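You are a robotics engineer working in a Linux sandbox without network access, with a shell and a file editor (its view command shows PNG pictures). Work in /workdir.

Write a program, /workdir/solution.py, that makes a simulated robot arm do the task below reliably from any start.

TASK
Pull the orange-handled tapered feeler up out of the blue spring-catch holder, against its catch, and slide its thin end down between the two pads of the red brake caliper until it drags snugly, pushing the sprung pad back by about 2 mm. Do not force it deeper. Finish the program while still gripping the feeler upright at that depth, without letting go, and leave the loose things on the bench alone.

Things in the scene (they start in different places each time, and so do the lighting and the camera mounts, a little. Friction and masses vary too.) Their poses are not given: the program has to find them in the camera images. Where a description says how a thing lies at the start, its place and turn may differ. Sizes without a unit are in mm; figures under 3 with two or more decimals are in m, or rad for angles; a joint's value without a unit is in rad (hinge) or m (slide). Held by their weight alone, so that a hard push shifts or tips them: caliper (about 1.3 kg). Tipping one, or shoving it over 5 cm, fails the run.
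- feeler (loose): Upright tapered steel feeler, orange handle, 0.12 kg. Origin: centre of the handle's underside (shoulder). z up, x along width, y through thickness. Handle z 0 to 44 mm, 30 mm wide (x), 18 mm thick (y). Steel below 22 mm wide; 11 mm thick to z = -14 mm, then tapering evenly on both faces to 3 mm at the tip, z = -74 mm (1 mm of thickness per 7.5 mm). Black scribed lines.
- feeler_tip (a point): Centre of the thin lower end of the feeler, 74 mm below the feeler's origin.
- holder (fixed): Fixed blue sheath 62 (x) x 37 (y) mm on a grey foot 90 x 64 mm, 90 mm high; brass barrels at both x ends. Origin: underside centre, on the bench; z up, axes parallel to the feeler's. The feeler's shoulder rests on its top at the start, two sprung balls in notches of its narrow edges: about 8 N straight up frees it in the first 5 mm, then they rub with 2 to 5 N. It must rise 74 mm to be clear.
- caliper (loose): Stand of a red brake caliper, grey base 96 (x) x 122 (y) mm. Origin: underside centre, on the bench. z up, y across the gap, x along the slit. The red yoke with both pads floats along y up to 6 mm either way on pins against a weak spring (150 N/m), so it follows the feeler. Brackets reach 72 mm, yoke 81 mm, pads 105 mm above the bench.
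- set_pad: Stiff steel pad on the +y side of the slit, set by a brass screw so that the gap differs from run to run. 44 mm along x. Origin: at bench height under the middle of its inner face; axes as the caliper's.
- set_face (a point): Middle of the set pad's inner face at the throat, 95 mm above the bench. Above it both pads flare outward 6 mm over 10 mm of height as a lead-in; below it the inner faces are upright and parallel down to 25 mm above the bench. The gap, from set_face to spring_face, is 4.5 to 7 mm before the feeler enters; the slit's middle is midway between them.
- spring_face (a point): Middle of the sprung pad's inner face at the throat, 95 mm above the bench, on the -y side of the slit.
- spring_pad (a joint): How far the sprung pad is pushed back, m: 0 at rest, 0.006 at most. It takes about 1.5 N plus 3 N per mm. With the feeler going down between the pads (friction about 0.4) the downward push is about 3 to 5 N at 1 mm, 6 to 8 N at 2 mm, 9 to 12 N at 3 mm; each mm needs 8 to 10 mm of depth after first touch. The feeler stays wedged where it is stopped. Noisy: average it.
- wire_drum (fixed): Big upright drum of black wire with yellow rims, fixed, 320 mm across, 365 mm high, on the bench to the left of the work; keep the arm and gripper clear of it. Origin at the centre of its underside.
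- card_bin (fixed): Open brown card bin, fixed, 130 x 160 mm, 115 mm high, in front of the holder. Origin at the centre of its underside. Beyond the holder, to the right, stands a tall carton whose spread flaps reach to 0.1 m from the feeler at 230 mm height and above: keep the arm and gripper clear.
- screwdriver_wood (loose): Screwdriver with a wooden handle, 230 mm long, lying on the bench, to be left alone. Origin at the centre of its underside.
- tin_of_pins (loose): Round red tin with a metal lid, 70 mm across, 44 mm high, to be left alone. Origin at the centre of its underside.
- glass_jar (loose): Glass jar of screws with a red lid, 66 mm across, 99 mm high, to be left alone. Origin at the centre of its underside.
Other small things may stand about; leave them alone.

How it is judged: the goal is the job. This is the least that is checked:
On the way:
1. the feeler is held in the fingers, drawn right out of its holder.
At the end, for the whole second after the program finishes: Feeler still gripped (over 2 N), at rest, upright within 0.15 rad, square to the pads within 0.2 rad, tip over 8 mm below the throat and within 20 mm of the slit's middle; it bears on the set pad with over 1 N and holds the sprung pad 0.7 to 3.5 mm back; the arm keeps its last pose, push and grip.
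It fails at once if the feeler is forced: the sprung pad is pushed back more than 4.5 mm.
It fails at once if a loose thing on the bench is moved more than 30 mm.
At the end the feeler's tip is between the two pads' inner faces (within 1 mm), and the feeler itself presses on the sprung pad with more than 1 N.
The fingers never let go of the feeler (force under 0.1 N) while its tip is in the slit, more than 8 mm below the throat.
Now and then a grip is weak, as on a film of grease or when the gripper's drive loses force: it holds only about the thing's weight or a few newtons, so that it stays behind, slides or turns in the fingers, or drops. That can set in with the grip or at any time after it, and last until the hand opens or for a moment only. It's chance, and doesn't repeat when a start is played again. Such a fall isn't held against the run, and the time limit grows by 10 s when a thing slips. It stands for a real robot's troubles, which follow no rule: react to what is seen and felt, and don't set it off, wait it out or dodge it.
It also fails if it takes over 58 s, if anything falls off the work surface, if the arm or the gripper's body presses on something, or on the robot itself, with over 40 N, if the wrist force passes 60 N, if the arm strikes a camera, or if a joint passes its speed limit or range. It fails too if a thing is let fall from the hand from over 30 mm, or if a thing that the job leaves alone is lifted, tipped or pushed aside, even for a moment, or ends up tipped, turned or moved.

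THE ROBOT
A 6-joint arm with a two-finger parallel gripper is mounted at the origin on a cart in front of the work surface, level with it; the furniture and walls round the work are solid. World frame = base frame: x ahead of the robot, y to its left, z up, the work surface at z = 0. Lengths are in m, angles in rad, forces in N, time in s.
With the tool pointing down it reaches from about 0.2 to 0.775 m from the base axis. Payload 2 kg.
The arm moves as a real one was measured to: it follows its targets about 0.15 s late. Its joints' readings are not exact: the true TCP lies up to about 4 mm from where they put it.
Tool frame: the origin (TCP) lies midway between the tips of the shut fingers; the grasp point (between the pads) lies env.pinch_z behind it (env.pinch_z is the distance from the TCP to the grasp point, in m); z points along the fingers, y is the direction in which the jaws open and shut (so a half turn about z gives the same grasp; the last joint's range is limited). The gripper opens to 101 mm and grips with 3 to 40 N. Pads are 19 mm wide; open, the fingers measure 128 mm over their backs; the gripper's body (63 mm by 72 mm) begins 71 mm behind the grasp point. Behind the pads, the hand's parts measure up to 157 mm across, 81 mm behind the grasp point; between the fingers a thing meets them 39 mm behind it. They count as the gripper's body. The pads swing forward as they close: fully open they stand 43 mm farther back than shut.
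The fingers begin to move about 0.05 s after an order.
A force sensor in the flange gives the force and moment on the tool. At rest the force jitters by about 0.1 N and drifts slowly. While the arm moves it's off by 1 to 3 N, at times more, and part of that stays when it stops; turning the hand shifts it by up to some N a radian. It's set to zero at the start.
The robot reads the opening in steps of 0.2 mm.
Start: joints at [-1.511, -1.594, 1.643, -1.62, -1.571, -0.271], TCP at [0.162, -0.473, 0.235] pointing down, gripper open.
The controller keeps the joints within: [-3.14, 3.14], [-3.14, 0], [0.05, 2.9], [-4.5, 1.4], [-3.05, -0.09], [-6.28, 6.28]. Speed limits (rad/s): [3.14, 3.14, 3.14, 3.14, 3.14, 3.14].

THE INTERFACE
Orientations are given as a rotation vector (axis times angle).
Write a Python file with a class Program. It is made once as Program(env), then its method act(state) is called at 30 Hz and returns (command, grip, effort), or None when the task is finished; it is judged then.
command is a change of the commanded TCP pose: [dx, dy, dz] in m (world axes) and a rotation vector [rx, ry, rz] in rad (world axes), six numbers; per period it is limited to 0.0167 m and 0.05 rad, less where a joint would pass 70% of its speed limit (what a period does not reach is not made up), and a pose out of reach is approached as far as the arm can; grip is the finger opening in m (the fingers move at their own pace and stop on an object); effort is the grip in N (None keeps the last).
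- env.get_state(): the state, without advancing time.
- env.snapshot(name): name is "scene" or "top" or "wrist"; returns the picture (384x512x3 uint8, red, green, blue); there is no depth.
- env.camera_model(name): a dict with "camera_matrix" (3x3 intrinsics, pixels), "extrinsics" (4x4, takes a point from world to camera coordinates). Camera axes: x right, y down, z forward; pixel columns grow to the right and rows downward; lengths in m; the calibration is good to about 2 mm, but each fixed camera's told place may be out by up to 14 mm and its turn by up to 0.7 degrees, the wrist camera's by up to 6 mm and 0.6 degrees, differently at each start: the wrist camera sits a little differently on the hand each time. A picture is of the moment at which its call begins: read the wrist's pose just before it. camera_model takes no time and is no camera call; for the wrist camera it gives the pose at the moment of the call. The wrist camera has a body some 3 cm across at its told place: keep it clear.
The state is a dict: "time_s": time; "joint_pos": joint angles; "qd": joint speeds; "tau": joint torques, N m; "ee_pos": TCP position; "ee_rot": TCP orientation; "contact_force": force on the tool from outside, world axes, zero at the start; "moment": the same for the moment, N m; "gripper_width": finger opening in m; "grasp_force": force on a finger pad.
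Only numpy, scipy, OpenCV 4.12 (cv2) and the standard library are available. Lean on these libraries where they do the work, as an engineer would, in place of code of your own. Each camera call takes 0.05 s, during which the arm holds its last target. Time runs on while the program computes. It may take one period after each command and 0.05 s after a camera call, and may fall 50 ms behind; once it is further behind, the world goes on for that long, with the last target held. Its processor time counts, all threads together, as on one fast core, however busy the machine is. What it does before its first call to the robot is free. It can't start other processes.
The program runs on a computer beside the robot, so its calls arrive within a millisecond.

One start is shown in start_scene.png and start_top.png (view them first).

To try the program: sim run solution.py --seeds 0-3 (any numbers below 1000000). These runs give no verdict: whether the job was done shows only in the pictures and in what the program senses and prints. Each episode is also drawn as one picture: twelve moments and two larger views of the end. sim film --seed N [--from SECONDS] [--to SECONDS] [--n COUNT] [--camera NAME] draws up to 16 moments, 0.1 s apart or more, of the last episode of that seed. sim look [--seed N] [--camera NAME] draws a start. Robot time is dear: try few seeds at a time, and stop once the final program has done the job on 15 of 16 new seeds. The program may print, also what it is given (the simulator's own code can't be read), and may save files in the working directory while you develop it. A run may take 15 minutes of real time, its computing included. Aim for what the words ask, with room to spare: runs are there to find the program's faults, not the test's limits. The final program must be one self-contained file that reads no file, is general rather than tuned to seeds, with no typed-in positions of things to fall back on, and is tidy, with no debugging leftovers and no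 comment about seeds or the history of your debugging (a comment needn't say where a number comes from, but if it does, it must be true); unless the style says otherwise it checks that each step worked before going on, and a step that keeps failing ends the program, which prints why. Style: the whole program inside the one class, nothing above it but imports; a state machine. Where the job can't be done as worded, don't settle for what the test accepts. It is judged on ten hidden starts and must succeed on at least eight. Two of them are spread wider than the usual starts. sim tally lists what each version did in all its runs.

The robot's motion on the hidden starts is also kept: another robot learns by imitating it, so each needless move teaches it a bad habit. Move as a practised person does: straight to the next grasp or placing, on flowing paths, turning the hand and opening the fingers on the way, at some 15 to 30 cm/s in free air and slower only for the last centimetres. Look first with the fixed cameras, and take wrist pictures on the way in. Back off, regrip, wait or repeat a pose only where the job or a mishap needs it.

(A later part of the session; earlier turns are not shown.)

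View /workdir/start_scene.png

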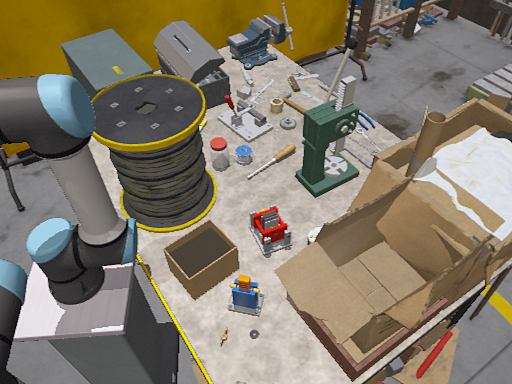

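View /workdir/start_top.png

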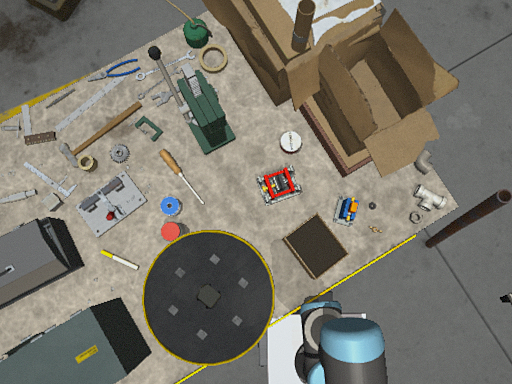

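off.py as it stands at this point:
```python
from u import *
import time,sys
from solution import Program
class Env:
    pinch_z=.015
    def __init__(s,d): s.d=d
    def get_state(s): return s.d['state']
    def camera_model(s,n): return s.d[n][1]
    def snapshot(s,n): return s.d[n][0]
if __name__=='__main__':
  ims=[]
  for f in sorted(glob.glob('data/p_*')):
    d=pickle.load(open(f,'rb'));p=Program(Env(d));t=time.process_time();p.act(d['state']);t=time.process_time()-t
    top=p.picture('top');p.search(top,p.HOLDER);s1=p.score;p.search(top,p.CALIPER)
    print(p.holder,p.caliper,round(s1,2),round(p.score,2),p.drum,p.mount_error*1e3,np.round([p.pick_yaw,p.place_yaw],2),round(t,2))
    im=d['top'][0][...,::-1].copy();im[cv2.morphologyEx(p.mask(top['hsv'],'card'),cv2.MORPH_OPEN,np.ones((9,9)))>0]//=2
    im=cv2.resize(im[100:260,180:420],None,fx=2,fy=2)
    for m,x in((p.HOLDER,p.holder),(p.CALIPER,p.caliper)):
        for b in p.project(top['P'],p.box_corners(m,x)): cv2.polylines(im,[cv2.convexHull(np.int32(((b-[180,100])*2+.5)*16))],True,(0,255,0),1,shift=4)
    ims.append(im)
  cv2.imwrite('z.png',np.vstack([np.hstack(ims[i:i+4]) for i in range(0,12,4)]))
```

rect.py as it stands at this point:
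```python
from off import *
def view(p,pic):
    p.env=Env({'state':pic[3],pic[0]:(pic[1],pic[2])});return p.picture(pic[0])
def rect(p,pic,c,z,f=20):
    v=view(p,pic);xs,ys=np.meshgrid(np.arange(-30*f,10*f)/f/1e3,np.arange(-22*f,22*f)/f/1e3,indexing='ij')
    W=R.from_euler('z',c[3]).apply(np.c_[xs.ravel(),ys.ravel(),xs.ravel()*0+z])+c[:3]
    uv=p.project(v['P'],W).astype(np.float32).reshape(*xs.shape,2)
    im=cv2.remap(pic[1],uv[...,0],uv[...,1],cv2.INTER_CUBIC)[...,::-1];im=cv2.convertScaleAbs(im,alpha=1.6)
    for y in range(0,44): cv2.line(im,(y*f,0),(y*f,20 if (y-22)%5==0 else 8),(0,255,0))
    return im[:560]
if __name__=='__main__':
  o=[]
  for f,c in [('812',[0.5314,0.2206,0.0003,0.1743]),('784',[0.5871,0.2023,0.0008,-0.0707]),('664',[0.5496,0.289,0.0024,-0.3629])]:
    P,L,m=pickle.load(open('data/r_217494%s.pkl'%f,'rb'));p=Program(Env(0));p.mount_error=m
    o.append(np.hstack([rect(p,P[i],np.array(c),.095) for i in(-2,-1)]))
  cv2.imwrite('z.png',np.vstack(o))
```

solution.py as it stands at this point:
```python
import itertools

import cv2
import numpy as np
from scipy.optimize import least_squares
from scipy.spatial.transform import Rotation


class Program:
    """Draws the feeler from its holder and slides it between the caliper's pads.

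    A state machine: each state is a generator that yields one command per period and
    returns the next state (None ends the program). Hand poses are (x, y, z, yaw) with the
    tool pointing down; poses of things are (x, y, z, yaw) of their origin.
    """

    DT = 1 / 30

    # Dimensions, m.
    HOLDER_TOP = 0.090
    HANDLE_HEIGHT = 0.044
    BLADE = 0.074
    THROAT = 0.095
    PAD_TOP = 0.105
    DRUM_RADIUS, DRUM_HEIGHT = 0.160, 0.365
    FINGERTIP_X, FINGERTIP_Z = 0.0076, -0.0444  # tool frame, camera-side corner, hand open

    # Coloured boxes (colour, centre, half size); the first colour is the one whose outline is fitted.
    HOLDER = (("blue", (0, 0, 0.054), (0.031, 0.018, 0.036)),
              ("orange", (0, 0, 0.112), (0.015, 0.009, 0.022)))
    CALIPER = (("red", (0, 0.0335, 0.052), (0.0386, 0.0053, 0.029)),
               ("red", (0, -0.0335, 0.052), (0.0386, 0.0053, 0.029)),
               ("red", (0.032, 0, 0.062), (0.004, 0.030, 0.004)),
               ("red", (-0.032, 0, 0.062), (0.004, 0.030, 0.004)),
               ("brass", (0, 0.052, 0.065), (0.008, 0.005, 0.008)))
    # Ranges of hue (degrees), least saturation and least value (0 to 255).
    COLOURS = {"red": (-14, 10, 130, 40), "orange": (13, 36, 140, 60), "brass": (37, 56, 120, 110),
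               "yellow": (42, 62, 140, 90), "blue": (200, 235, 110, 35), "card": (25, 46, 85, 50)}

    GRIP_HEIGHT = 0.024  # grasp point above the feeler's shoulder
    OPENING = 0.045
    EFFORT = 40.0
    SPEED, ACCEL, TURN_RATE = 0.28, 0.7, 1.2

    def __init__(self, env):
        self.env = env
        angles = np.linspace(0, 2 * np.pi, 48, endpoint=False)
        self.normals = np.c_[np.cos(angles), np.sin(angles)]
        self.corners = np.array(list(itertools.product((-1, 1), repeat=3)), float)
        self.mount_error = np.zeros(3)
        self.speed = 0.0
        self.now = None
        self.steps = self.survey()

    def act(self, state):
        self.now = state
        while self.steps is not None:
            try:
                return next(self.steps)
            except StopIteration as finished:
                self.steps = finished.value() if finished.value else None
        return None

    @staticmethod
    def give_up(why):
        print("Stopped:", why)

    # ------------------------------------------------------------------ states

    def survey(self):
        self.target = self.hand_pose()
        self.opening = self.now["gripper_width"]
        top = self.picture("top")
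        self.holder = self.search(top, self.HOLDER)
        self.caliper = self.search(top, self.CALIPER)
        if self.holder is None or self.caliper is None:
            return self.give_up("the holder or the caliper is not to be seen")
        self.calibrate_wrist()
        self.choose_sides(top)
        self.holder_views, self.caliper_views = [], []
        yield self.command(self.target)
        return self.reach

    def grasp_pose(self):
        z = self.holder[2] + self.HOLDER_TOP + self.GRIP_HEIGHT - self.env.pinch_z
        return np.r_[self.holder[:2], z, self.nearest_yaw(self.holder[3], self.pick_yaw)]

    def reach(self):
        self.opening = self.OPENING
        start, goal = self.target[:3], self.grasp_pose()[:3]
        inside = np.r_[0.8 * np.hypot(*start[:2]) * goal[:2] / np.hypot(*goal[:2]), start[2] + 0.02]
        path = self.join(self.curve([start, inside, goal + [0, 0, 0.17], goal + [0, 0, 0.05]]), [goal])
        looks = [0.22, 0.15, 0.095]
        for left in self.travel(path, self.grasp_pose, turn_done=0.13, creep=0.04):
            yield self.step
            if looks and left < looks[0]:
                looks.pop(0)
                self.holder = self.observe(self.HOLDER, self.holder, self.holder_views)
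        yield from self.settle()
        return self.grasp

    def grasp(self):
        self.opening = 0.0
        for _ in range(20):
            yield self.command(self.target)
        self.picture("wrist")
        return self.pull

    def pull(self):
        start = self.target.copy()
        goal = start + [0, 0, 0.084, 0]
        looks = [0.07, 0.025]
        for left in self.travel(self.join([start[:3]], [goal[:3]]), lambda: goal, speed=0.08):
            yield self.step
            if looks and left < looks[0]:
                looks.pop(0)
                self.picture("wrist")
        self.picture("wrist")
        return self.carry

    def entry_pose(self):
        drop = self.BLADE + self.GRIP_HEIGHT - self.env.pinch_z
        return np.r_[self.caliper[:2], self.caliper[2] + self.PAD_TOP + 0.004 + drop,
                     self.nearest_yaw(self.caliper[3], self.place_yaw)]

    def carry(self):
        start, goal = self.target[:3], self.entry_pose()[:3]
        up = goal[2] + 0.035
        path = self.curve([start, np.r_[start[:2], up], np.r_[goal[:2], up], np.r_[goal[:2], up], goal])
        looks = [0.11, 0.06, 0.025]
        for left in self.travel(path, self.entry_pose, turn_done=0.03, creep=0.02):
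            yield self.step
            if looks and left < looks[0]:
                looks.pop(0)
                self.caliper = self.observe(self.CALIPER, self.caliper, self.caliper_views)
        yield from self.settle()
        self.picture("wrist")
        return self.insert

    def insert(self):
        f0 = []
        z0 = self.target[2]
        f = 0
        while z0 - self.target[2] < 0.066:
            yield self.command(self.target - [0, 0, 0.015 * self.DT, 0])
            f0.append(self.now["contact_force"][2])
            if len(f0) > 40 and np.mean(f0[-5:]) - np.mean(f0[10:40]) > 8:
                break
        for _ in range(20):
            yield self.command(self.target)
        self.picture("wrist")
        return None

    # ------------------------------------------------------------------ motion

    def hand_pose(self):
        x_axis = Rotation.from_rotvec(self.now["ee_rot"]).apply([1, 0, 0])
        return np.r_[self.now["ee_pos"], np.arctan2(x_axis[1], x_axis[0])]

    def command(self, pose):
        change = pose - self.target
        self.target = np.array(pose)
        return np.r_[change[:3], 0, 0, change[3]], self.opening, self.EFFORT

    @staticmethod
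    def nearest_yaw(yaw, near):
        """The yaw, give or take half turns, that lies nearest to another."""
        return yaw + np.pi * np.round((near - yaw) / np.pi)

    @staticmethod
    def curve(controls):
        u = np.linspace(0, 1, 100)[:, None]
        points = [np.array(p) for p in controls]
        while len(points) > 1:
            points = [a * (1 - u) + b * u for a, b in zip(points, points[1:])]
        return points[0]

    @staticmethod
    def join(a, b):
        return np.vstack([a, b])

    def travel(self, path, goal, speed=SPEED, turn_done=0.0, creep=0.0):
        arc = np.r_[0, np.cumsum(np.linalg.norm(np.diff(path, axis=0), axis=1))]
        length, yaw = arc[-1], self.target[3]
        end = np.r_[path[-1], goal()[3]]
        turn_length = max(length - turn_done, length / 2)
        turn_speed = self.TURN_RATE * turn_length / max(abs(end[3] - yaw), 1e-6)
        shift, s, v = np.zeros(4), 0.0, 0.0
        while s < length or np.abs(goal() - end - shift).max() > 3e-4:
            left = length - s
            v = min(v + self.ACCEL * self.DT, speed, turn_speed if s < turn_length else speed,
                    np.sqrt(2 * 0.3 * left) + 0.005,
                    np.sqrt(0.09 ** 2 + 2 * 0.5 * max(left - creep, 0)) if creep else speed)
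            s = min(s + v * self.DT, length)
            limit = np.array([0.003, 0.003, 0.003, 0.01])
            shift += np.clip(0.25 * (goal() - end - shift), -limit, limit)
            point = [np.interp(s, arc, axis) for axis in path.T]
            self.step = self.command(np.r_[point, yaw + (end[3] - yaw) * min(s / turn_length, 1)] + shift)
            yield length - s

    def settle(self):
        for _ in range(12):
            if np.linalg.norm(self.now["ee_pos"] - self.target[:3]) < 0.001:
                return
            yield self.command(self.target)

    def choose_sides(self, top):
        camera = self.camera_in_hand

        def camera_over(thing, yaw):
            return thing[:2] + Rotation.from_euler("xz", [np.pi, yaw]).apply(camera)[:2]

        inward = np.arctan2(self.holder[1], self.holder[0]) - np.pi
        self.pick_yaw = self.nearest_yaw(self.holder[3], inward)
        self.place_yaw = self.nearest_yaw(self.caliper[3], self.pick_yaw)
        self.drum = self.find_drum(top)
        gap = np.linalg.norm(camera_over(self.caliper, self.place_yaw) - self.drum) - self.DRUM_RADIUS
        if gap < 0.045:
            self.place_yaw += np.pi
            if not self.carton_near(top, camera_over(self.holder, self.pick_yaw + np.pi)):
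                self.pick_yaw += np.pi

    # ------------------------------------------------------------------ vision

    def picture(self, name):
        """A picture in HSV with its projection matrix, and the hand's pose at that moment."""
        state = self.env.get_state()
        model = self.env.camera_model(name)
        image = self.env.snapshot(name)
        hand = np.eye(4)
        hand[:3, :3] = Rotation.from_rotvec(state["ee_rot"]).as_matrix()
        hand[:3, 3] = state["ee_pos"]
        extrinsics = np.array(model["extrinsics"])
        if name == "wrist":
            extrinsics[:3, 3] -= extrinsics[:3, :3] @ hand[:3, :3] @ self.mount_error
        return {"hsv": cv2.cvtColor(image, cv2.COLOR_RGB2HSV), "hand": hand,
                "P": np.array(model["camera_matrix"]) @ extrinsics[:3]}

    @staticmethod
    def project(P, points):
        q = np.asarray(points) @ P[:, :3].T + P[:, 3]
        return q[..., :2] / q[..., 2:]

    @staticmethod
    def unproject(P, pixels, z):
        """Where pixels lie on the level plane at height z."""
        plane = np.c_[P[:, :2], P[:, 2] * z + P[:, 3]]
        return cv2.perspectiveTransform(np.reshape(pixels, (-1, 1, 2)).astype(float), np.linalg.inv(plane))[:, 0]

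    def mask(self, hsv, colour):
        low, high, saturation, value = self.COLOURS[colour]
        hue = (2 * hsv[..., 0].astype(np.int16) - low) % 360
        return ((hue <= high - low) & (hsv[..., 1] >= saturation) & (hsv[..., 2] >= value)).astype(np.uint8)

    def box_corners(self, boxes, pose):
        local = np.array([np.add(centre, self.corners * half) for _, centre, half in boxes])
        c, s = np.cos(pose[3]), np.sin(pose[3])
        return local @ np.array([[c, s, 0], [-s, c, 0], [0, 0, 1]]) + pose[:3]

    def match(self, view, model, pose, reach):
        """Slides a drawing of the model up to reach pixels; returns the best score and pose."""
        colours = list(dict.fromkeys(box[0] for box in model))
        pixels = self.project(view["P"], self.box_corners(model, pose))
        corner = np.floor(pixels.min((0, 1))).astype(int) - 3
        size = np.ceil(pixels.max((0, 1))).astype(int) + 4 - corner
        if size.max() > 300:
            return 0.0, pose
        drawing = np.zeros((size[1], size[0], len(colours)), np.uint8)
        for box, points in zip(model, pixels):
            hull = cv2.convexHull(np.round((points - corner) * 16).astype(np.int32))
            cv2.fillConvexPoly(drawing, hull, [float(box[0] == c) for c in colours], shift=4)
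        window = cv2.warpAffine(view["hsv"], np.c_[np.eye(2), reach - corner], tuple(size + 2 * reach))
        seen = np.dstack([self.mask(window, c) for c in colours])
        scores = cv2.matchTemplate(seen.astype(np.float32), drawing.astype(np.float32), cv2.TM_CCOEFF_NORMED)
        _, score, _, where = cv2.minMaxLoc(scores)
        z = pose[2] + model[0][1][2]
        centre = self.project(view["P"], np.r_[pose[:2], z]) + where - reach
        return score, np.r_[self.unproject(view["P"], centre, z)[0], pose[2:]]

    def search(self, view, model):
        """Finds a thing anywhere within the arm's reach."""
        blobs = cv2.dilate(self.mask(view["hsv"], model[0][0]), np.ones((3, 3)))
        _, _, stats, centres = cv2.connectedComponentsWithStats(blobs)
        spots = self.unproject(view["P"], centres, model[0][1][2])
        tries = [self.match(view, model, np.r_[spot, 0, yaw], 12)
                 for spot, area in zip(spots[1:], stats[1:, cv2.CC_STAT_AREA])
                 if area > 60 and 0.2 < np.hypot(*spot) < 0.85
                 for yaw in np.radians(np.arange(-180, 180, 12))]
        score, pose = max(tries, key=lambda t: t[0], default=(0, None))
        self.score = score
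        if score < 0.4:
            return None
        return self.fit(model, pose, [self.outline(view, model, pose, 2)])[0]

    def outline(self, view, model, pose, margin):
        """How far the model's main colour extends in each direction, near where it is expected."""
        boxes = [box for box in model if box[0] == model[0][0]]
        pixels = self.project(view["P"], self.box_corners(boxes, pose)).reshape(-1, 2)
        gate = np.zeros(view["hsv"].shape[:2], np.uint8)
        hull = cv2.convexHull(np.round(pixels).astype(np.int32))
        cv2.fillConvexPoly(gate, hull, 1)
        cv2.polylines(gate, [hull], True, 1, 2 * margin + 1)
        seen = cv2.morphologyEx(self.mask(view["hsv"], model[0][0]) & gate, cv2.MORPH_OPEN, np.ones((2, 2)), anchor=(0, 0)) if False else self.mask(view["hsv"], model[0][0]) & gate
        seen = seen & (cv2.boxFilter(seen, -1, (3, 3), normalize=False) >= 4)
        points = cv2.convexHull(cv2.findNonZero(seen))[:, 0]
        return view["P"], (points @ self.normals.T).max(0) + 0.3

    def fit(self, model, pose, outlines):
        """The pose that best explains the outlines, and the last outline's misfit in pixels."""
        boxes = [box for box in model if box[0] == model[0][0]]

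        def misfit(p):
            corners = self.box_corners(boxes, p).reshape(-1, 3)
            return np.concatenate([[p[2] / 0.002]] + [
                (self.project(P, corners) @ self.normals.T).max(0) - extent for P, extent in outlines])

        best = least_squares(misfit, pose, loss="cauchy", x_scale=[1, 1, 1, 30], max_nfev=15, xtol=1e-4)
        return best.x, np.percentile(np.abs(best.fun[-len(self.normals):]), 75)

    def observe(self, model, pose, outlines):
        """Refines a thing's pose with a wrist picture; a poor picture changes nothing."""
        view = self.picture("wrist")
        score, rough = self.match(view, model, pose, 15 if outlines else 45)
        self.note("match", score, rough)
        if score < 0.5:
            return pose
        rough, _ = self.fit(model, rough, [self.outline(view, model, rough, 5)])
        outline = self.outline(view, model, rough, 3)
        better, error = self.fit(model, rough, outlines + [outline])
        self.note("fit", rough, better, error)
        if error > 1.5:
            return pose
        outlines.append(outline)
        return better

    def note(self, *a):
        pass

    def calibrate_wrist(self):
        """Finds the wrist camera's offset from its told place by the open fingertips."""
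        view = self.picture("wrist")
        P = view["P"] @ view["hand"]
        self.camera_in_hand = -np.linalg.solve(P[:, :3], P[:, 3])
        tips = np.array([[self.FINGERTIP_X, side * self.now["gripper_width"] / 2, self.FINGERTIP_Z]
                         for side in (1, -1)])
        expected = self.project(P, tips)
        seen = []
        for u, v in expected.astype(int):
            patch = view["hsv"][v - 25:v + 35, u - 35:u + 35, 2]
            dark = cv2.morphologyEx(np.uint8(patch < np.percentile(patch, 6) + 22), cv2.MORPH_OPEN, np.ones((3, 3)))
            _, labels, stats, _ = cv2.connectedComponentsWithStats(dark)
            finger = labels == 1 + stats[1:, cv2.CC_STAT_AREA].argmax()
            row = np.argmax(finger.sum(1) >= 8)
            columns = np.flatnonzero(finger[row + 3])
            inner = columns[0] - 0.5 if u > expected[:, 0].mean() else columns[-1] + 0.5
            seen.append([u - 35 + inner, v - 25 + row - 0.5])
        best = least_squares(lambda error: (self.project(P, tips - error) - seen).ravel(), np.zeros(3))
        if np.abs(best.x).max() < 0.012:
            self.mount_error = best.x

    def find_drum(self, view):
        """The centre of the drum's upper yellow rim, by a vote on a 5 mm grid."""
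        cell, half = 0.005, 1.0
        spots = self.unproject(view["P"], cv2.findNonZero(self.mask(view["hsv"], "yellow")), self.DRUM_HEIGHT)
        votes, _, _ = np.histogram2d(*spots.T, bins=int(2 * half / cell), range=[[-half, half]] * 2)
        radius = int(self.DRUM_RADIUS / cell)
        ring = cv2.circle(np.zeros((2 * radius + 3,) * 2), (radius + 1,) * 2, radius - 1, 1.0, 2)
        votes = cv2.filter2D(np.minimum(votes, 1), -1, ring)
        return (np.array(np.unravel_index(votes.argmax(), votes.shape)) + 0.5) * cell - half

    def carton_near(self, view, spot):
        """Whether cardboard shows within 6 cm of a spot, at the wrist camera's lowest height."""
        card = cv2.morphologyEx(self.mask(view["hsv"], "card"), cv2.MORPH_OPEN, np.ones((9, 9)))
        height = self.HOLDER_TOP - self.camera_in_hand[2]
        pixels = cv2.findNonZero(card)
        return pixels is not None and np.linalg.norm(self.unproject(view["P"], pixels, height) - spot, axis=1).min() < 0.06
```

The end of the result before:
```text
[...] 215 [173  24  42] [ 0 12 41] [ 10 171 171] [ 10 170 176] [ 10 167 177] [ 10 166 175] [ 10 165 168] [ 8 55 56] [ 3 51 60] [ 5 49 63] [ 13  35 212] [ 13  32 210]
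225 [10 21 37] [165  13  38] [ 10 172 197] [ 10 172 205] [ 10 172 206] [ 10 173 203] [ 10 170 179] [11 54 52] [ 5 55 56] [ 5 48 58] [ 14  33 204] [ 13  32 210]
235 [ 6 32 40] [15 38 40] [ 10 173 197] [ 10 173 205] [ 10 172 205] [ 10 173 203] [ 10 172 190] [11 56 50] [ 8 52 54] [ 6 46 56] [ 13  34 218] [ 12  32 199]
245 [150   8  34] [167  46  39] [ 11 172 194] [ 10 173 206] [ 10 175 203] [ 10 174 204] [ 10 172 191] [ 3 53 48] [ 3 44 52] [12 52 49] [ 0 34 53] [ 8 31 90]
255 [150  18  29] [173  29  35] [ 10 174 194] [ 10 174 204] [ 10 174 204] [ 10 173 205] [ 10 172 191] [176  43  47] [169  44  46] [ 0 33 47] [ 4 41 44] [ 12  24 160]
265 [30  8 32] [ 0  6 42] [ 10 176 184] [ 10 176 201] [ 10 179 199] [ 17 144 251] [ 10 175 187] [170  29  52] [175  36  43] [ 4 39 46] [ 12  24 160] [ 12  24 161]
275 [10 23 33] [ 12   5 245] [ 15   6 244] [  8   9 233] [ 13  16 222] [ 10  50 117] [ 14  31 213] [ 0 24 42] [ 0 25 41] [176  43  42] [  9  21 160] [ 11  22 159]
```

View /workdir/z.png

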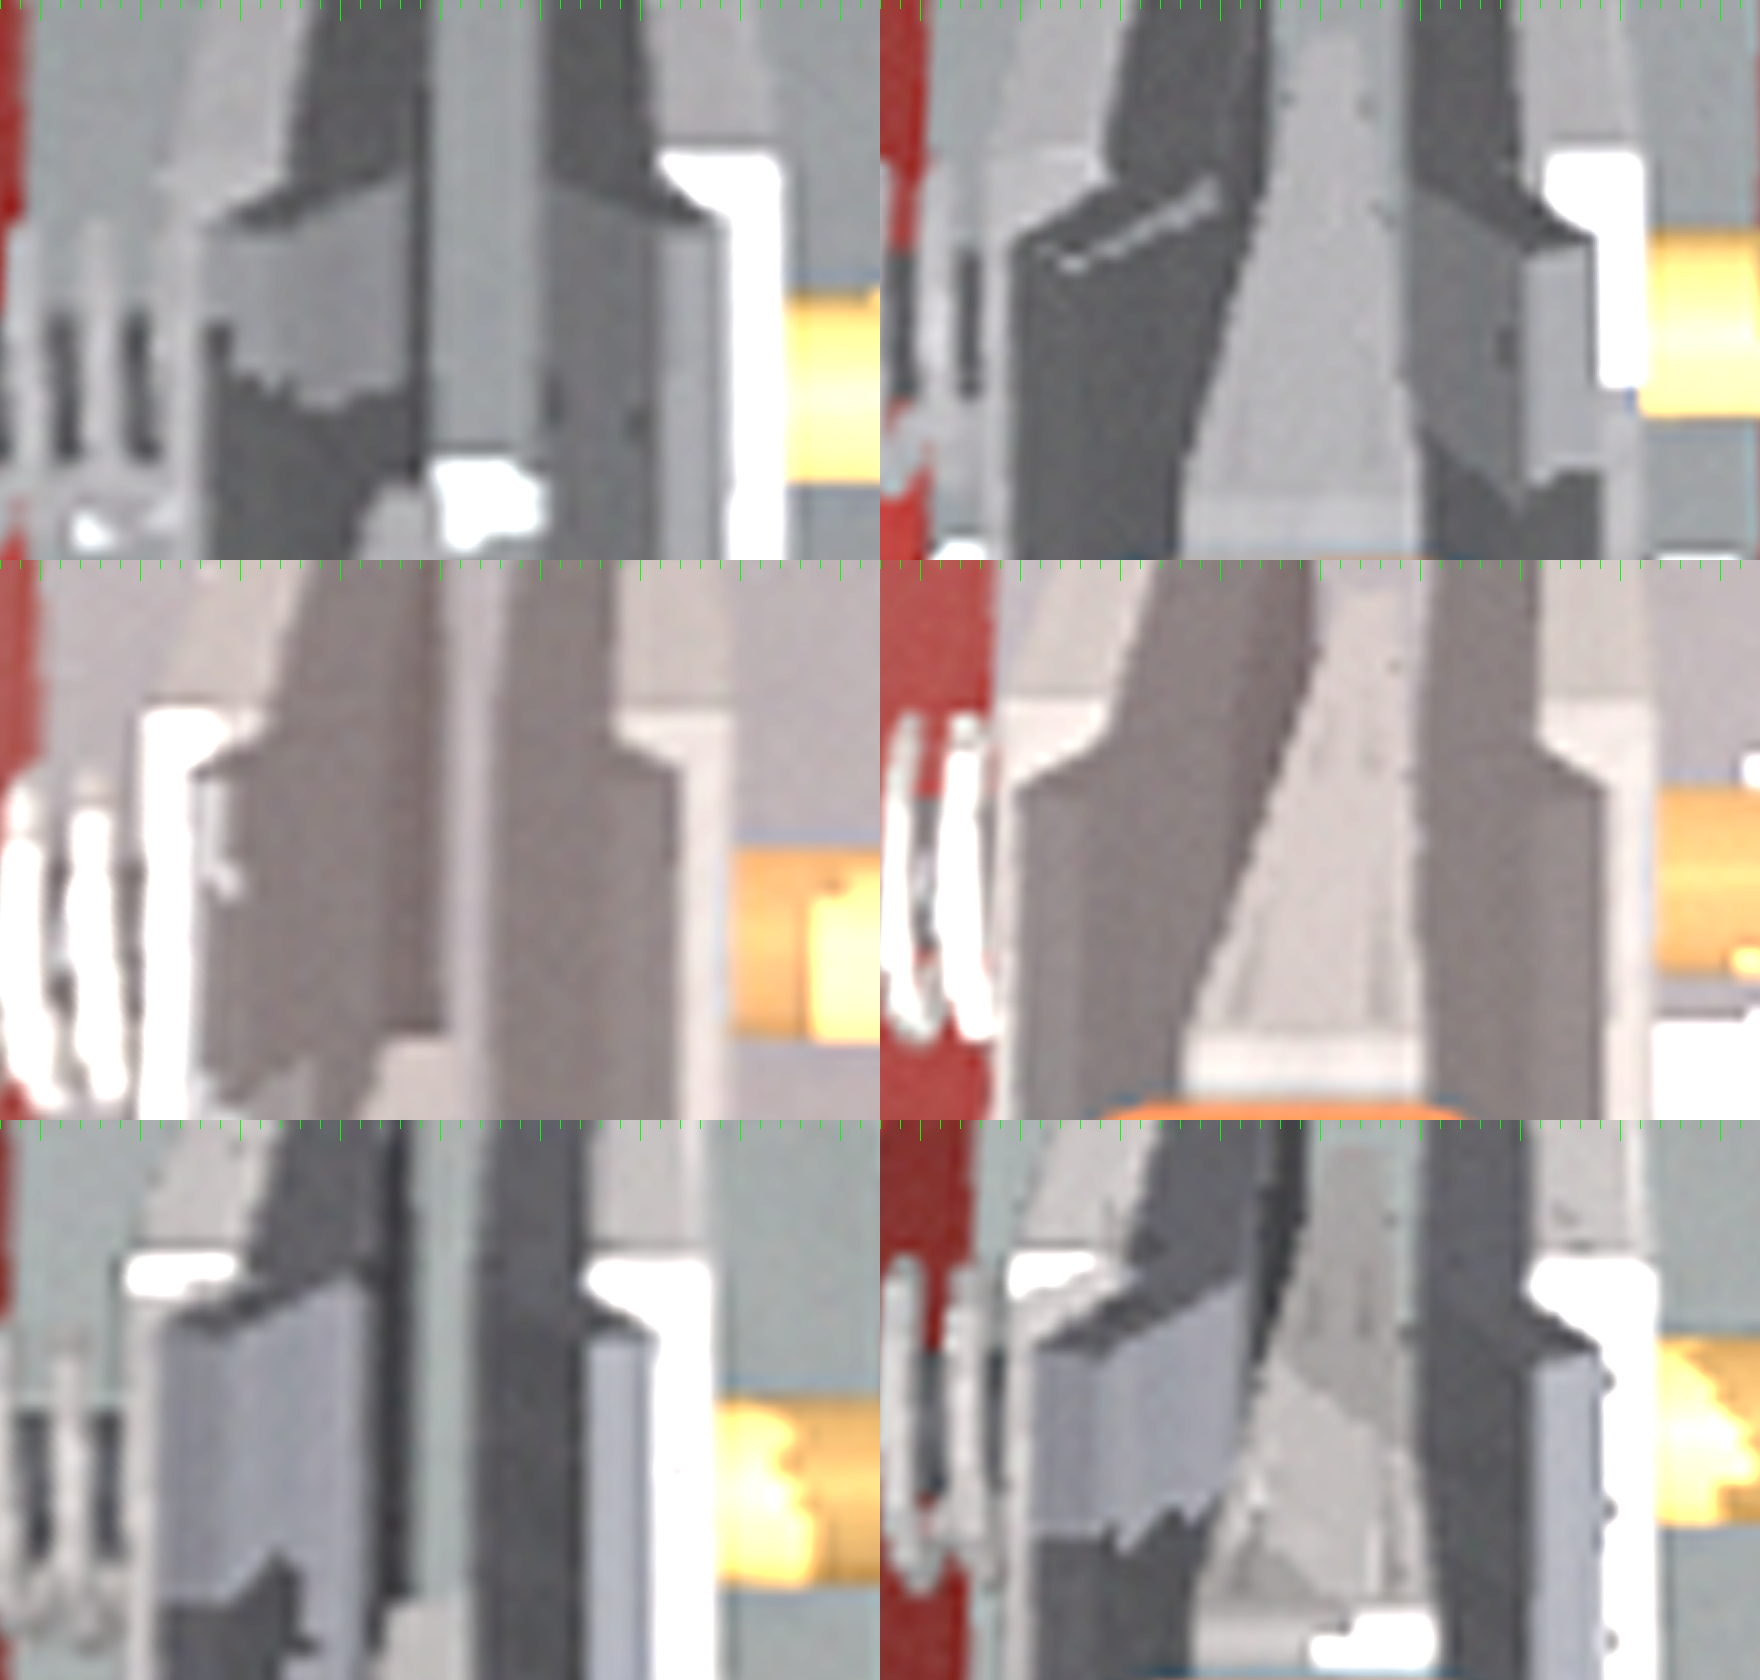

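```bash
cd /workdir; cat > edit.py <<'E'
import re
s=open('solution.py').read()
a=s.index('    # ------------------------------------------------------------------ states')
b=s.index('    def choose_sides')
s=s[:a]+'''    # ------------------------------------------------------------------ states

    def survey(self):
        """Finds the holder, the caliper and the drum from above and plans the hand's turn."""
        self.target = self.hand_pose()
        self.opening = self.now["gripper_width"]
        for _ in range(self.TRIES):
            top = self.picture("top")
            self.holder, self.caliper = self.search(top, self.HOLDER), self.search(top, self.CALIPER)
            if self.holder is not None and self.caliper is not None:
                self.calibrate_wrist()
                self.choose_sides(top)
                return self.reach
            yield self.command(self.target)
        return self.give_up("the holder or the caliper is not to be seen")

    def reach(self):
        """Sweeps in on the robot's side of the carton, then down round the handle."""
        self.opening = self.OPENING
        start, goal = self.target[:3], self.grasp_pose()[:3]
        inside = np.r_[0.8 * np.hypot(*start[:2]) * goal[:2] / np.hypot(*goal[:2]), start[2] + 0.02]
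        path = self.curve(start, inside, goal + [0, 0, 0.17], goal + [0, 0, 0.055])
        looks = [0.18, 0.13, 0.085]
        for left in self.travel(np.vstack([path, goal]), self.grasp_pose, turn_done=0.13, slow=0.04):
            yield self.step
            if looks and left < looks[0]:
                looks.pop(0)
                self.holder = self.observe(self.HOLDER, self.holder, self.holder_views)
                if not looks and not self.holder_views:
                    looks = [0.08] if self.may_retry("look at the holder") else []
                    if not looks:
                        return self.give_up("the wrist camera does not find the holder")
        return self.grasp

    def grasp(self):
        """Closes on the handle's broad faces and notes how it sits in the hand."""
        yield from self.settle(0.002)
        self.opening = 0.0
        firm = 0
        for _ in range(25):
            yield self.command(self.target)
            firm = firm + 1 if self.gripping() else 0
            if firm == 2:
                break
        self.slide, self.tilt, self.handle_bias = 0.0, 0.0, None
        if firm < 2 or not self.track_handle(self.picture("wrist")):
            return self.regrip
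        return self.pull

    def pull(self):
        """Draws the feeler straight up against the catch until its tip is clear."""
        start = self.target.copy()
        goal = start + [0, 0, self.BLADE + 0.006 - self.raised, 0]
        looks = [0.007, 0.035]
        for _ in self.travel(np.array([start[:3], goal[:3]]), lambda: goal, speed=0.1, end_speed=0.1, accel=0.3):
            yield self.step
            if not self.gripping():
                return self.regrip
            if looks and self.now["ee_pos"][2] - start[2] > looks[0]:
                looks.pop(0)
                if not self.track_handle(self.picture("wrist")) or self.slide < -0.003:
                    return self.regrip
        return self.carry

    def regrip(self):
        """The feeler stayed behind in the holder: opens and takes it again where it is."""
        if not self.may_retry("grip"):
            return self.give_up("the feeler keeps slipping from the fingers")
        self.speed = 0.0
        yield from self.settle(0.001)
        self.opening = self.OPENING
        while self.now["gripper_width"] < 0.03:
            yield self.command(self.target)
        self.raised = self.height_in_holder(self.picture("wrist"))
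        if self.raised is None:
            return self.give_up("the feeler is no longer in the holder")
        yield from self.move(self.grasp_pose(), 0.1)
        return self.grasp

    def carry(self):
        """Arcs over to the caliper, looking at it and at the handle on the way."""
        start, goal = self.target[:3], self.entry_pose()[:3]
        over = max(goal[2], start[2]) + 0.04
        path = self.curve(start, np.r_[start[:2], over], np.r_[start[:2], over],
                          np.r_[goal[:2], over], np.r_[goal[:2], over], goal)
        looks = [self.arc_lengths(path)[-1] - 0.015, 0.075, 0.035, 0.008]
        for left in self.travel(path, self.entry_pose, turn_done=0.04, end_speed=0.03):
            yield self.step
            if self.now["gripper_width"] < 0.012:
                return self.give_up("the feeler fell")
            if looks and left < looks[0]:
                looks.pop(0)
                view = self.picture("wrist")
                self.track_handle(view)
                if len(looks) < 3:
                    self.caliper = self.observe(self.CALIPER, self.caliper, self.caliper_views, view)
        if not self.caliper_views:
            return self.give_up("the wrist camera does not find the caliper")
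        return self.insert

    def insert(self):
        """Slides the feeler down to a set depth beyond the first touch of both pads."""
        depths, pushes = [], []
        goal, free = self.DEEPEST, None
        for tick in range(300):
            depth = self.tip_depth(self.now["ee_pos"][2])
            depths.append(depth)
            pushes.append(self.now["contact_force"][2])
            touch, free = self.first_touch(np.array(depths), np.array(pushes))
            push = np.mean(pushes[-3:]) - free
            if touch is not None:
                goal = touch + self.SNUG_DEPTH
            left = goal - self.tip_depth(self.target[2])
            if tick % 12 == 11 or left < 2e-4:
                self.track_handle(self.picture("wrist"))
                left = goal - self.tip_depth(self.target[2])
            if left < 2e-4 or push > self.MOST_PUSH:
                break
            speed = min(0.03 if depth < 0.003 else 0.02, 0.004 + 4 * left)
            yield self.command(self.target - [0, 0, speed * self.DT, 0])
        yield from self.settle(0.0005)
        self.track_handle(self.picture("wrist"))
        self.note("end", touch, self.tip_depth(self.now["ee_pos"][2]), self.now["contact_force"][2] - free)
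        return None

    # ------------------------------------------------------------------ goals and checks

    def grasp_pose(self):
        z = self.holder[2] + self.HOLDER_TOP + self.raised + self.GRIP_HEIGHT - self.env.pinch_z
        return np.r_[self.holder[:2], z, self.nearest_yaw(self.holder[3], self.pick_yaw)]

    def tip_in_hand(self):
        """The tip's offset from the TCP: along the hand's x, and upward."""
        length = self.BLADE + self.GRIP_HEIGHT - self.slide
        return -length * np.sin(self.tilt), self.env.pinch_z - length * np.cos(self.tilt)

    def tip_depth(self, hand_z):
        return self.caliper[2] + self.THROAT - hand_z - self.tip_in_hand()[1]

    def entry_pose(self):
        """The hand's pose with the tip just above the pads."""
        yaw = self.nearest_yaw(self.caliper[3], self.place_yaw)
        along, up = self.tip_in_hand()
        return np.r_[self.caliper[:2] - along * np.array([np.cos(yaw), np.sin(yaw)]),
                     self.caliper[2] + self.PAD_TOP + 0.006 - up, yaw]

    def gripping(self):
        return 0.014 < self.now["gripper_width"] < 0.021 and self.now["grasp_force"] > 0.4 * self.EFFORT

    def may_retry(self, step):
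        self.failures[step] += 1
        return self.failures[step] <= self.TRIES

    def first_touch(self, depths, pushes):
        """Fits a level, then a step and a ramp, to the push; returns the touch depth and the level."""
        free = np.median(pushes[depths <= max(0.008, depths[0])])
        if depths[-1] < 0.010 or np.mean(pushes[-4:]) - free < 1.8:
            return None, free
        touches = np.arange(0.006, depths.max() - 0.001, 0.00025)
        past = depths - touches[:, None]
        shapes = (past > 0) * (past + self.PRELOAD_DEPTH)
        shapes -= shapes.mean(1, keepdims=True)
        return touches[np.argmax(shapes @ pushes / np.linalg.norm(shapes, axis=1))], free

    # ------------------------------------------------------------------ motion

    def hand_pose(self):
        x_axis = Rotation.from_rotvec(self.now["ee_rot"]).apply([1, 0, 0])
        return np.r_[self.now["ee_pos"], np.arctan2(x_axis[1], x_axis[0])]

    def command(self, pose):
        change = pose - self.target
        self.target = np.array(pose)
        return np.r_[change[:3], 0, 0, change[3]], self.opening, self.EFFORT

    @staticmethod
    def nearest_yaw(yaw, near):
        """The yaw, give or take half turns, that lies nearest to another."""
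        return yaw + np.pi * np.round((near - yaw) / np.pi)

    @staticmethod
    def curve(*controls):
        return BPoly(np.array(controls)[:, None], [0, 1])(np.linspace(0, 1, 100))

    @staticmethod
    def arc_lengths(path):
        return np.r_[0, np.cumsum(np.linalg.norm(np.diff(path, axis=0), axis=1))]

    def travel(self, path, goal, speed=0.28, end_speed=0.005, accel=0.7, turn_done=0.0, slow=0.0):
        """Steps along a path, blending in changes of goal(); sets self.step and yields the way left.

        The hand's turn ends turn_done before the path does, and the last stretch, slow, is taken gently.
        """
        arc = self.arc_lengths(path)
        length, yaw = max(arc[-1], 1e-6), self.target[3]
        end = np.r_[path[-1], goal()[3]]
        turn_length = max(length - turn_done, length / 2)
        turn_speed = self.TURN_RATE * turn_length / max(abs(end[3] - yaw), 1e-6)
        shift, done = np.zeros(4), 0.0
        while done < length or np.abs((goal() - end - shift) * [1, 1, 1, 0.1]).max() > 5e-4:
            left = length - done
            self.speed = min(self.speed + accel * self.DT, speed,
                             turn_speed if done < turn_length else speed,
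                             np.sqrt(end_speed ** 2 + 0.7 * left),
                             np.sqrt(0.1 ** 2 + max(left - slow, 0)) if slow else speed)
            done = min(done + self.speed * self.DT, length)
            most = np.array([0.003, 0.003, 0.003, 0.008])
            shift += np.clip(0.3 * (goal() - end - shift), -most, most)
            point = [np.interp(done, arc, axis) for axis in path.T]
            self.step = self.command(np.r_[point, yaw + (end[3] - yaw) * min(done / turn_length, 1)] + shift)
            yield length - done

    def move(self, goal, speed):
        """A straight move from rest."""
        self.speed = 0.0
        for _ in self.travel(np.array([self.target[:3], goal[:3]]), lambda: goal, speed):
            yield self.step

    def settle(self, within):
        """Lets the arm catch up with its target."""
        self.speed = 0.0
        for _ in range(12):
            if np.linalg.norm(self.now["ee_pos"] - self.target[:3]) < within:
                return
            yield self.command(self.target)

'''+s[b:]
s=s.replace("import itertools\n","import collections\nimport itertools\n").replace("from scipy.optimize","from scipy.interpolate import BPoly\nfrom scipy.optimize")
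s=s.replace('''    GRIP_HEIGHT = 0.024''','''    GRIP_HEIGHT = 0.022''').replace('''    SPEED, ACCEL, TURN_RATE = 0.28, 0.7, 1.2
''','''    TURN_RATE = 1.2
    SNUG_DEPTH = 0.017  # beyond first touch: 2 mm of pad travel at 8.5 mm each
    PRELOAD_DEPTH = 0.004  # the depth that the pad spring's preload is worth
    DEEPEST = 0.054
    MOST_PUSH = 10.0
    TRIES = 4
''').replace('''        self.now = None
''','''        self.now = None
        self.raised = 0.0
        self.holder_views, self.caliper_views = [], []
        self.failures = collections.Counter()
''')
s=s.replace('''"red": (-14, 10, 130, 40), "orange": (13, 36, 140, 60), "brass": (37, 56, 120, 110),''','''"red": (-14, 9, 100, 40), "orange": (13, 38, 115, 60), "brass": (37, 56, 100, 110),''').replace('(200, 235, 110, 35)','(200, 238, 62, 35)')
s=re.sub(r'seen = cv2.morphologyEx\(self.mask\(view.*if False else ','seen = ',s)
s=s.replace('''def observe(self, model, pose, outlines):''','def observe(self, model, pose, outlines, view=None):').replace('''changes nothing."""
        view = self.picture("wrist")''','''changes nothing."""
        view = view or self.picture("wrist")''')
s=s.replace('''    def note(self''','''    def handle_extent(self, P, slide, tilt):
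        """Pixels of the handle's corners, slid along its length and tilted about the grasp point."""
        local = self.corners * self.HANDLE_HALF + [0, 0, self.HANDLE_HALF[2] - self.GRIP_HEIGHT + slide]
        return self.project(P, Rotation.from_euler("y", tilt).apply(local) + [0, 0, self.env.pinch_z])

    def orange_blob(self, view, pixels):
        """The hull of the largest patch of the handle's colour round the given pixels, or None."""
        gate = np.zeros(view["hsv"].shape[:2], np.uint8)
        cv2.fillConvexPoly(gate, cv2.convexHull(np.round(pixels).astype(np.int32)), 1)
        seen = self.mask(view["hsv"], "orange") & cv2.dilate(gate, np.ones((9, 9)))
        if seen.sum() < 200:
            return None
        saturation = view["hsv"][..., 1]
        seen &= saturation > 0.74 * np.percentile(saturation[seen > 0], 70)
        count, labels, stats, _ = cv2.connectedComponentsWithStats(cv2.morphologyEx(seen, cv2.MORPH_OPEN, np.ones((5, 5))))
        if count < 2:
            return None
        return cv2.convexHull(cv2.findNonZero(np.uint8(labels == 1 + stats[1:, cv2.CC_STAT_AREA].argmax())))[:, 0]

    def track_handle(self, view):
        """Updates how far the feeler has slid (upward) and tilted since the grasp; False if unseen."""
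        P = view["P"] @ view["hand"] @ np.diag([1, -1, -1, 1])
        blob = self.orange_blob(view, np.vstack([self.handle_extent(P, self.slide + d, self.tilt) for d in (-0.03, 0.012)]))
        if blob is None:
            return False
        extent = (blob @ self.normals.T).max(0)

        def misfit(p):
            return (self.handle_extent(P, *p) @ self.normals.T).max(0) - extent

        if self.handle_bias is None:
            self.handle_bias = misfit([0, 0])
            self.note("bias", self.handle_bias[::6])
            return np.abs(self.handle_bias).max() < 20
        best = least_squares(lambda p: misfit(p) - self.handle_bias, [self.slide, self.tilt], loss="soft_l1", x_scale=[1, 30], max_nfev=15)
        self.note("hand", best.x * [1e3, 1], np.abs(best.fun).mean())
        if np.abs(best.fun).mean() > 3:
            return False
        self.slide, self.tilt = best.x
        return True

    def height_in_holder(self, view):
        """How far the feeler stands above its seat, or None if it is not in the holder."""
        heights = np.arange(0, self.BLADE, 0.001)
        pixels = np.array([self.project(view["P"], self.box_corners(self.HOLDER[1:], self.holder + [0, 0, h, 0])[0]) for h in heights])
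        blob = self.orange_blob(view, pixels.reshape(-1, 2))
        if blob is None:
            return None
        errors = np.abs((pixels @ self.normals.T).max(1) - (blob @ self.normals.T).max(0)).mean(1)
        self.note("height", heights[errors.argmin()], errors.min())
        return heights[errors.argmin()] if errors.min() < 8 else None

    def note(self''')
s=s.replace("    HANDLE_HEIGHT = 0.044\n","    HANDLE_HALF = np.array([0.015, 0.009, 0.022])\n")
open('solution.py','w').write(s)
E
python3 edit.py; python3 off.py | cut -c1-100
cat > re.py.tmp <<'E'
E
rm re.py.tmp; cat > t2.py <<'E'
from rect import *
Program.note=lambda s,*a:print('  ',*a)
for f,h in [('812',[0.5563,0.0649,-0.0023,-0.3898]),('784',[0.6644,0.0762,0.0006,-2.7771]),('664',[0.5163,-0.0988,-0.0036,-0.3392])]:
    P,L,m=pickle.load(open('data/r_217494%s.pkl'%f,'rb'));p=Program(Env(0));p.mount_error=m;p.GRIP_HEIGHT=.024
    o=[];p.holder=np.array(h)
    for i in(2,3,4): p.holder=p.observe(p.HOLDER,p.holder,o,view(p,P[i]))
    p.height_in_holder(view(p,P[4]))
    p.slide,p.tilt,p.handle_bias=0,0,None
    for pic in P[5:]: t=time.time();p.track_handle(view(p,pic));t=time.time()-t
    print(t)
E
python3 t2.py
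```

```text
[ 0.5588  0.0664 -0.0002 -0.4074] [ 0.5371  0.2216 -0.0002  0.1681] 0.73 0.82 [0.2475 0.3175] [ 1.74
[ 0.5224 -0.0962 -0.0003 -0.2966] [ 0.5607  0.2925 -0.0004 -0.3557] 0.74 0.78 [0.2525 0.3175] [ 3.24
[ 0.6497  0.0943 -0.0003 -2.7956] [ 0.5748  0.2211 -0.0012 -0.0706] 0.71 0.79 [0.2325 0.3275] [1.136
[ 0.5014 -0.1405 -0.0001 -3.0819] [ 0.6038  0.0934 -0.0006 -0.2414] 0.76 0.79 [0.2425 0.3025] [-2.12
[ 0.557  -0.0052 -0.0004 -0.3368] [ 0.6416  0.1398 -0.0007 -0.2602] 0.66 0.77 [0.2325 0.3175] [-2.00
[ 0.5903  0.1352 -0.0005 -0.1914] [ 0.5237  0.286  -0.0005  0.2692] 0.69 0.78 [0.2425 0.3075] [-0.71
[ 0.5601  0.0536 -0.0004 -0.1534] [ 0.5365  0.2169 -0.001  -0.3963] 0.63 0.78 [0.2425 0.3125] [-4.70
[ 0.5531 -0.027  -0.0005 -0.0788] [ 0.5818  0.1834 -0.0009 -0.1417] 0.6 0.73 [0.2375 0.3075] [-1.304
[ 0.5631  0.0415 -0.0003 -2.932 ] [ 0.5575  0.1921  0.0001 -0.0916] 0.65 0.71 [0.2425 0.3075] [-0.09
[ 0.699   0.0718 -0.0004 -2.9086] [ 0.6199  0.2228 -0.0007  0.3263] 0.66 0.76 [0.2575 0.3175] [-1.53
[ 0.4866 -0.0828 -0.0002 -0.2764] [ 0.5587  0.1073 -0.0009  0.2734] 0.68 0.78 [0.2425 0.3175] [ 2.63
[ 0.5258  0.104  -0.0001 -0.358 ] [ 0.4794  0.302  -0.0007 -0.2843] 0.75 0.76 [0.2275 0.3125] [ 3.90
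   match 0.5432875752449036 [ 0.5577  0.0651 -0.0023 -0.3898]
   fit [ 0.555   0.0645 -0.0001 -0.3983] [ 0.555   0.0645 -0.0001 -0.3983] 14.433254453806043
   match 0.7506504654884338 [ 0.5576  0.0647 -0.0023 -0.3898]
   fit [ 0.555   0.0649 -0.0005 -0.399 ] [ 0.555   0.0649 -0.0005 -0.399 ] 1.1193417279007747
   match 0.8061643838882446 [ 0.556   0.0645 -0.0005 -0.399 ]
   fit [ 0.5549  0.0652  0.0009 -0.3833] [ 0.555   0.0651  0.0005 -0.3853] 0.37444491276934855
   height 0.0 2.286498034843832
   bias [ 0.1514  2.3958 -0.4347  2.2311  0.1488  3.7905  3.9114  5.0305]
   hand [-0.0068 -0.0013] 0.020866384145960315
   hand [0.0176 0.0026] 0.1133683525649521
   hand [ 0.0053 -0.0012] 0.020692315921255106
   hand [0.0844 0.0127] 0.1387448089669324
   hand [0.0761 0.009 ] 0.16413026786685772
   hand [0.1146 0.0159] 0.13042199678585084
   hand [0.1263 0.0159] 0.13671163307245773
   hand [-0.0252 -0.0058] 0.12263935833358984
0.03624367713928223
   match 0.8525732755661011 [ 0.6644  0.0762  0.0006 -2.7771]
   fit [ 0.6606  0.074   0.0059 -2.7848] [ 0.6606  0.074   0.0059 -2.7848] 0.5059867932093454
   match 0.8222200274467468 [ 0.6618  0.0746  0.0059 -2.7848]
   fit [ 0.6629  0.0752  0.003  -2.7939] [ 0.6622  0.0748  0.004  -2.7903] 0.5476866668307672
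   match 0.7901465892791748 [ 0.6632  0.0752  0.004  -2.7903]
   fit [ 0.6644  0.0757  0.0001 -2.7885] [ 0.6635  0.0754  0.002  -2.7908] 0.49186357483075227
   height 0.0 2.3617185756092867
   bias [0.8505 4.0637 1.2058 3.4884 1.1646 3.3533 2.6343 4.2924]
   hand [-0.3525  0.0062] 0.15248820489823275
   hand [-0.2877  0.0119] 0.21884193255216045
   hand [-0.2583  0.007 ] 0.17648896828428087
   hand [-0.0837  0.0059] 0.19614159049737104
   hand [-0.2017  0.0071] 0.1780653851709594
   hand [-0.1011  0.0044] 0.15313894731357403
   hand [-0.0776  0.0032] 0.16823651211850144
   hand [-1.5842  0.0276] 0.5711450490838567
0.04205489158630371
   match 0.6971460580825806 [ 0.5178 -0.0984 -0.0036 -0.3392]
   fit [ 0.5165 -0.0989 -0.0029 -0.3159] [ 0.5165 -0.0989 -0.0029 -0.3159] 6.988270629848913
   match 0.8341858983039856 [ 0.5176 -0.0989 -0.0036 -0.3392]
   fit [ 0.5154 -0.0985 -0.0013 -0.3326] [ 0.5154 -0.0985 -0.0013 -0.3326] 0.6244856429910044
   match 0.8250063061714172 [ 0.5151 -0.0995 -0.0013 -0.3326]
   fit [ 0.5147 -0.0988 -0.0007 -0.3427] [ 0.5149 -0.0987 -0.0009 -0.3415] 0.24774757140039583
   height 0.0 2.248260501170192
   bias [-0.1647  1.6302 -1.3028  1.3636 -0.2038  3.8597  3.3945  5.3402]
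   hand [-0.0576  0.0017] 0.12493716410688067
   hand [-0.0456  0.0023] 0.17570035946132712
   hand [0.0734 0.01  ] 0.29022981727729746
   hand [-0.211  -0.0031] 0.33477128773872816
   hand [-0.1279  0.0056] 0.3111971003673193
   hand [-0.1434  0.0072] 0.3028364252386016
   hand [-0.1275  0.0096] 0.2565415375220158
   hand [-0.2145 -0.0061] 0.28687750282715135
0.027080059051513672
```

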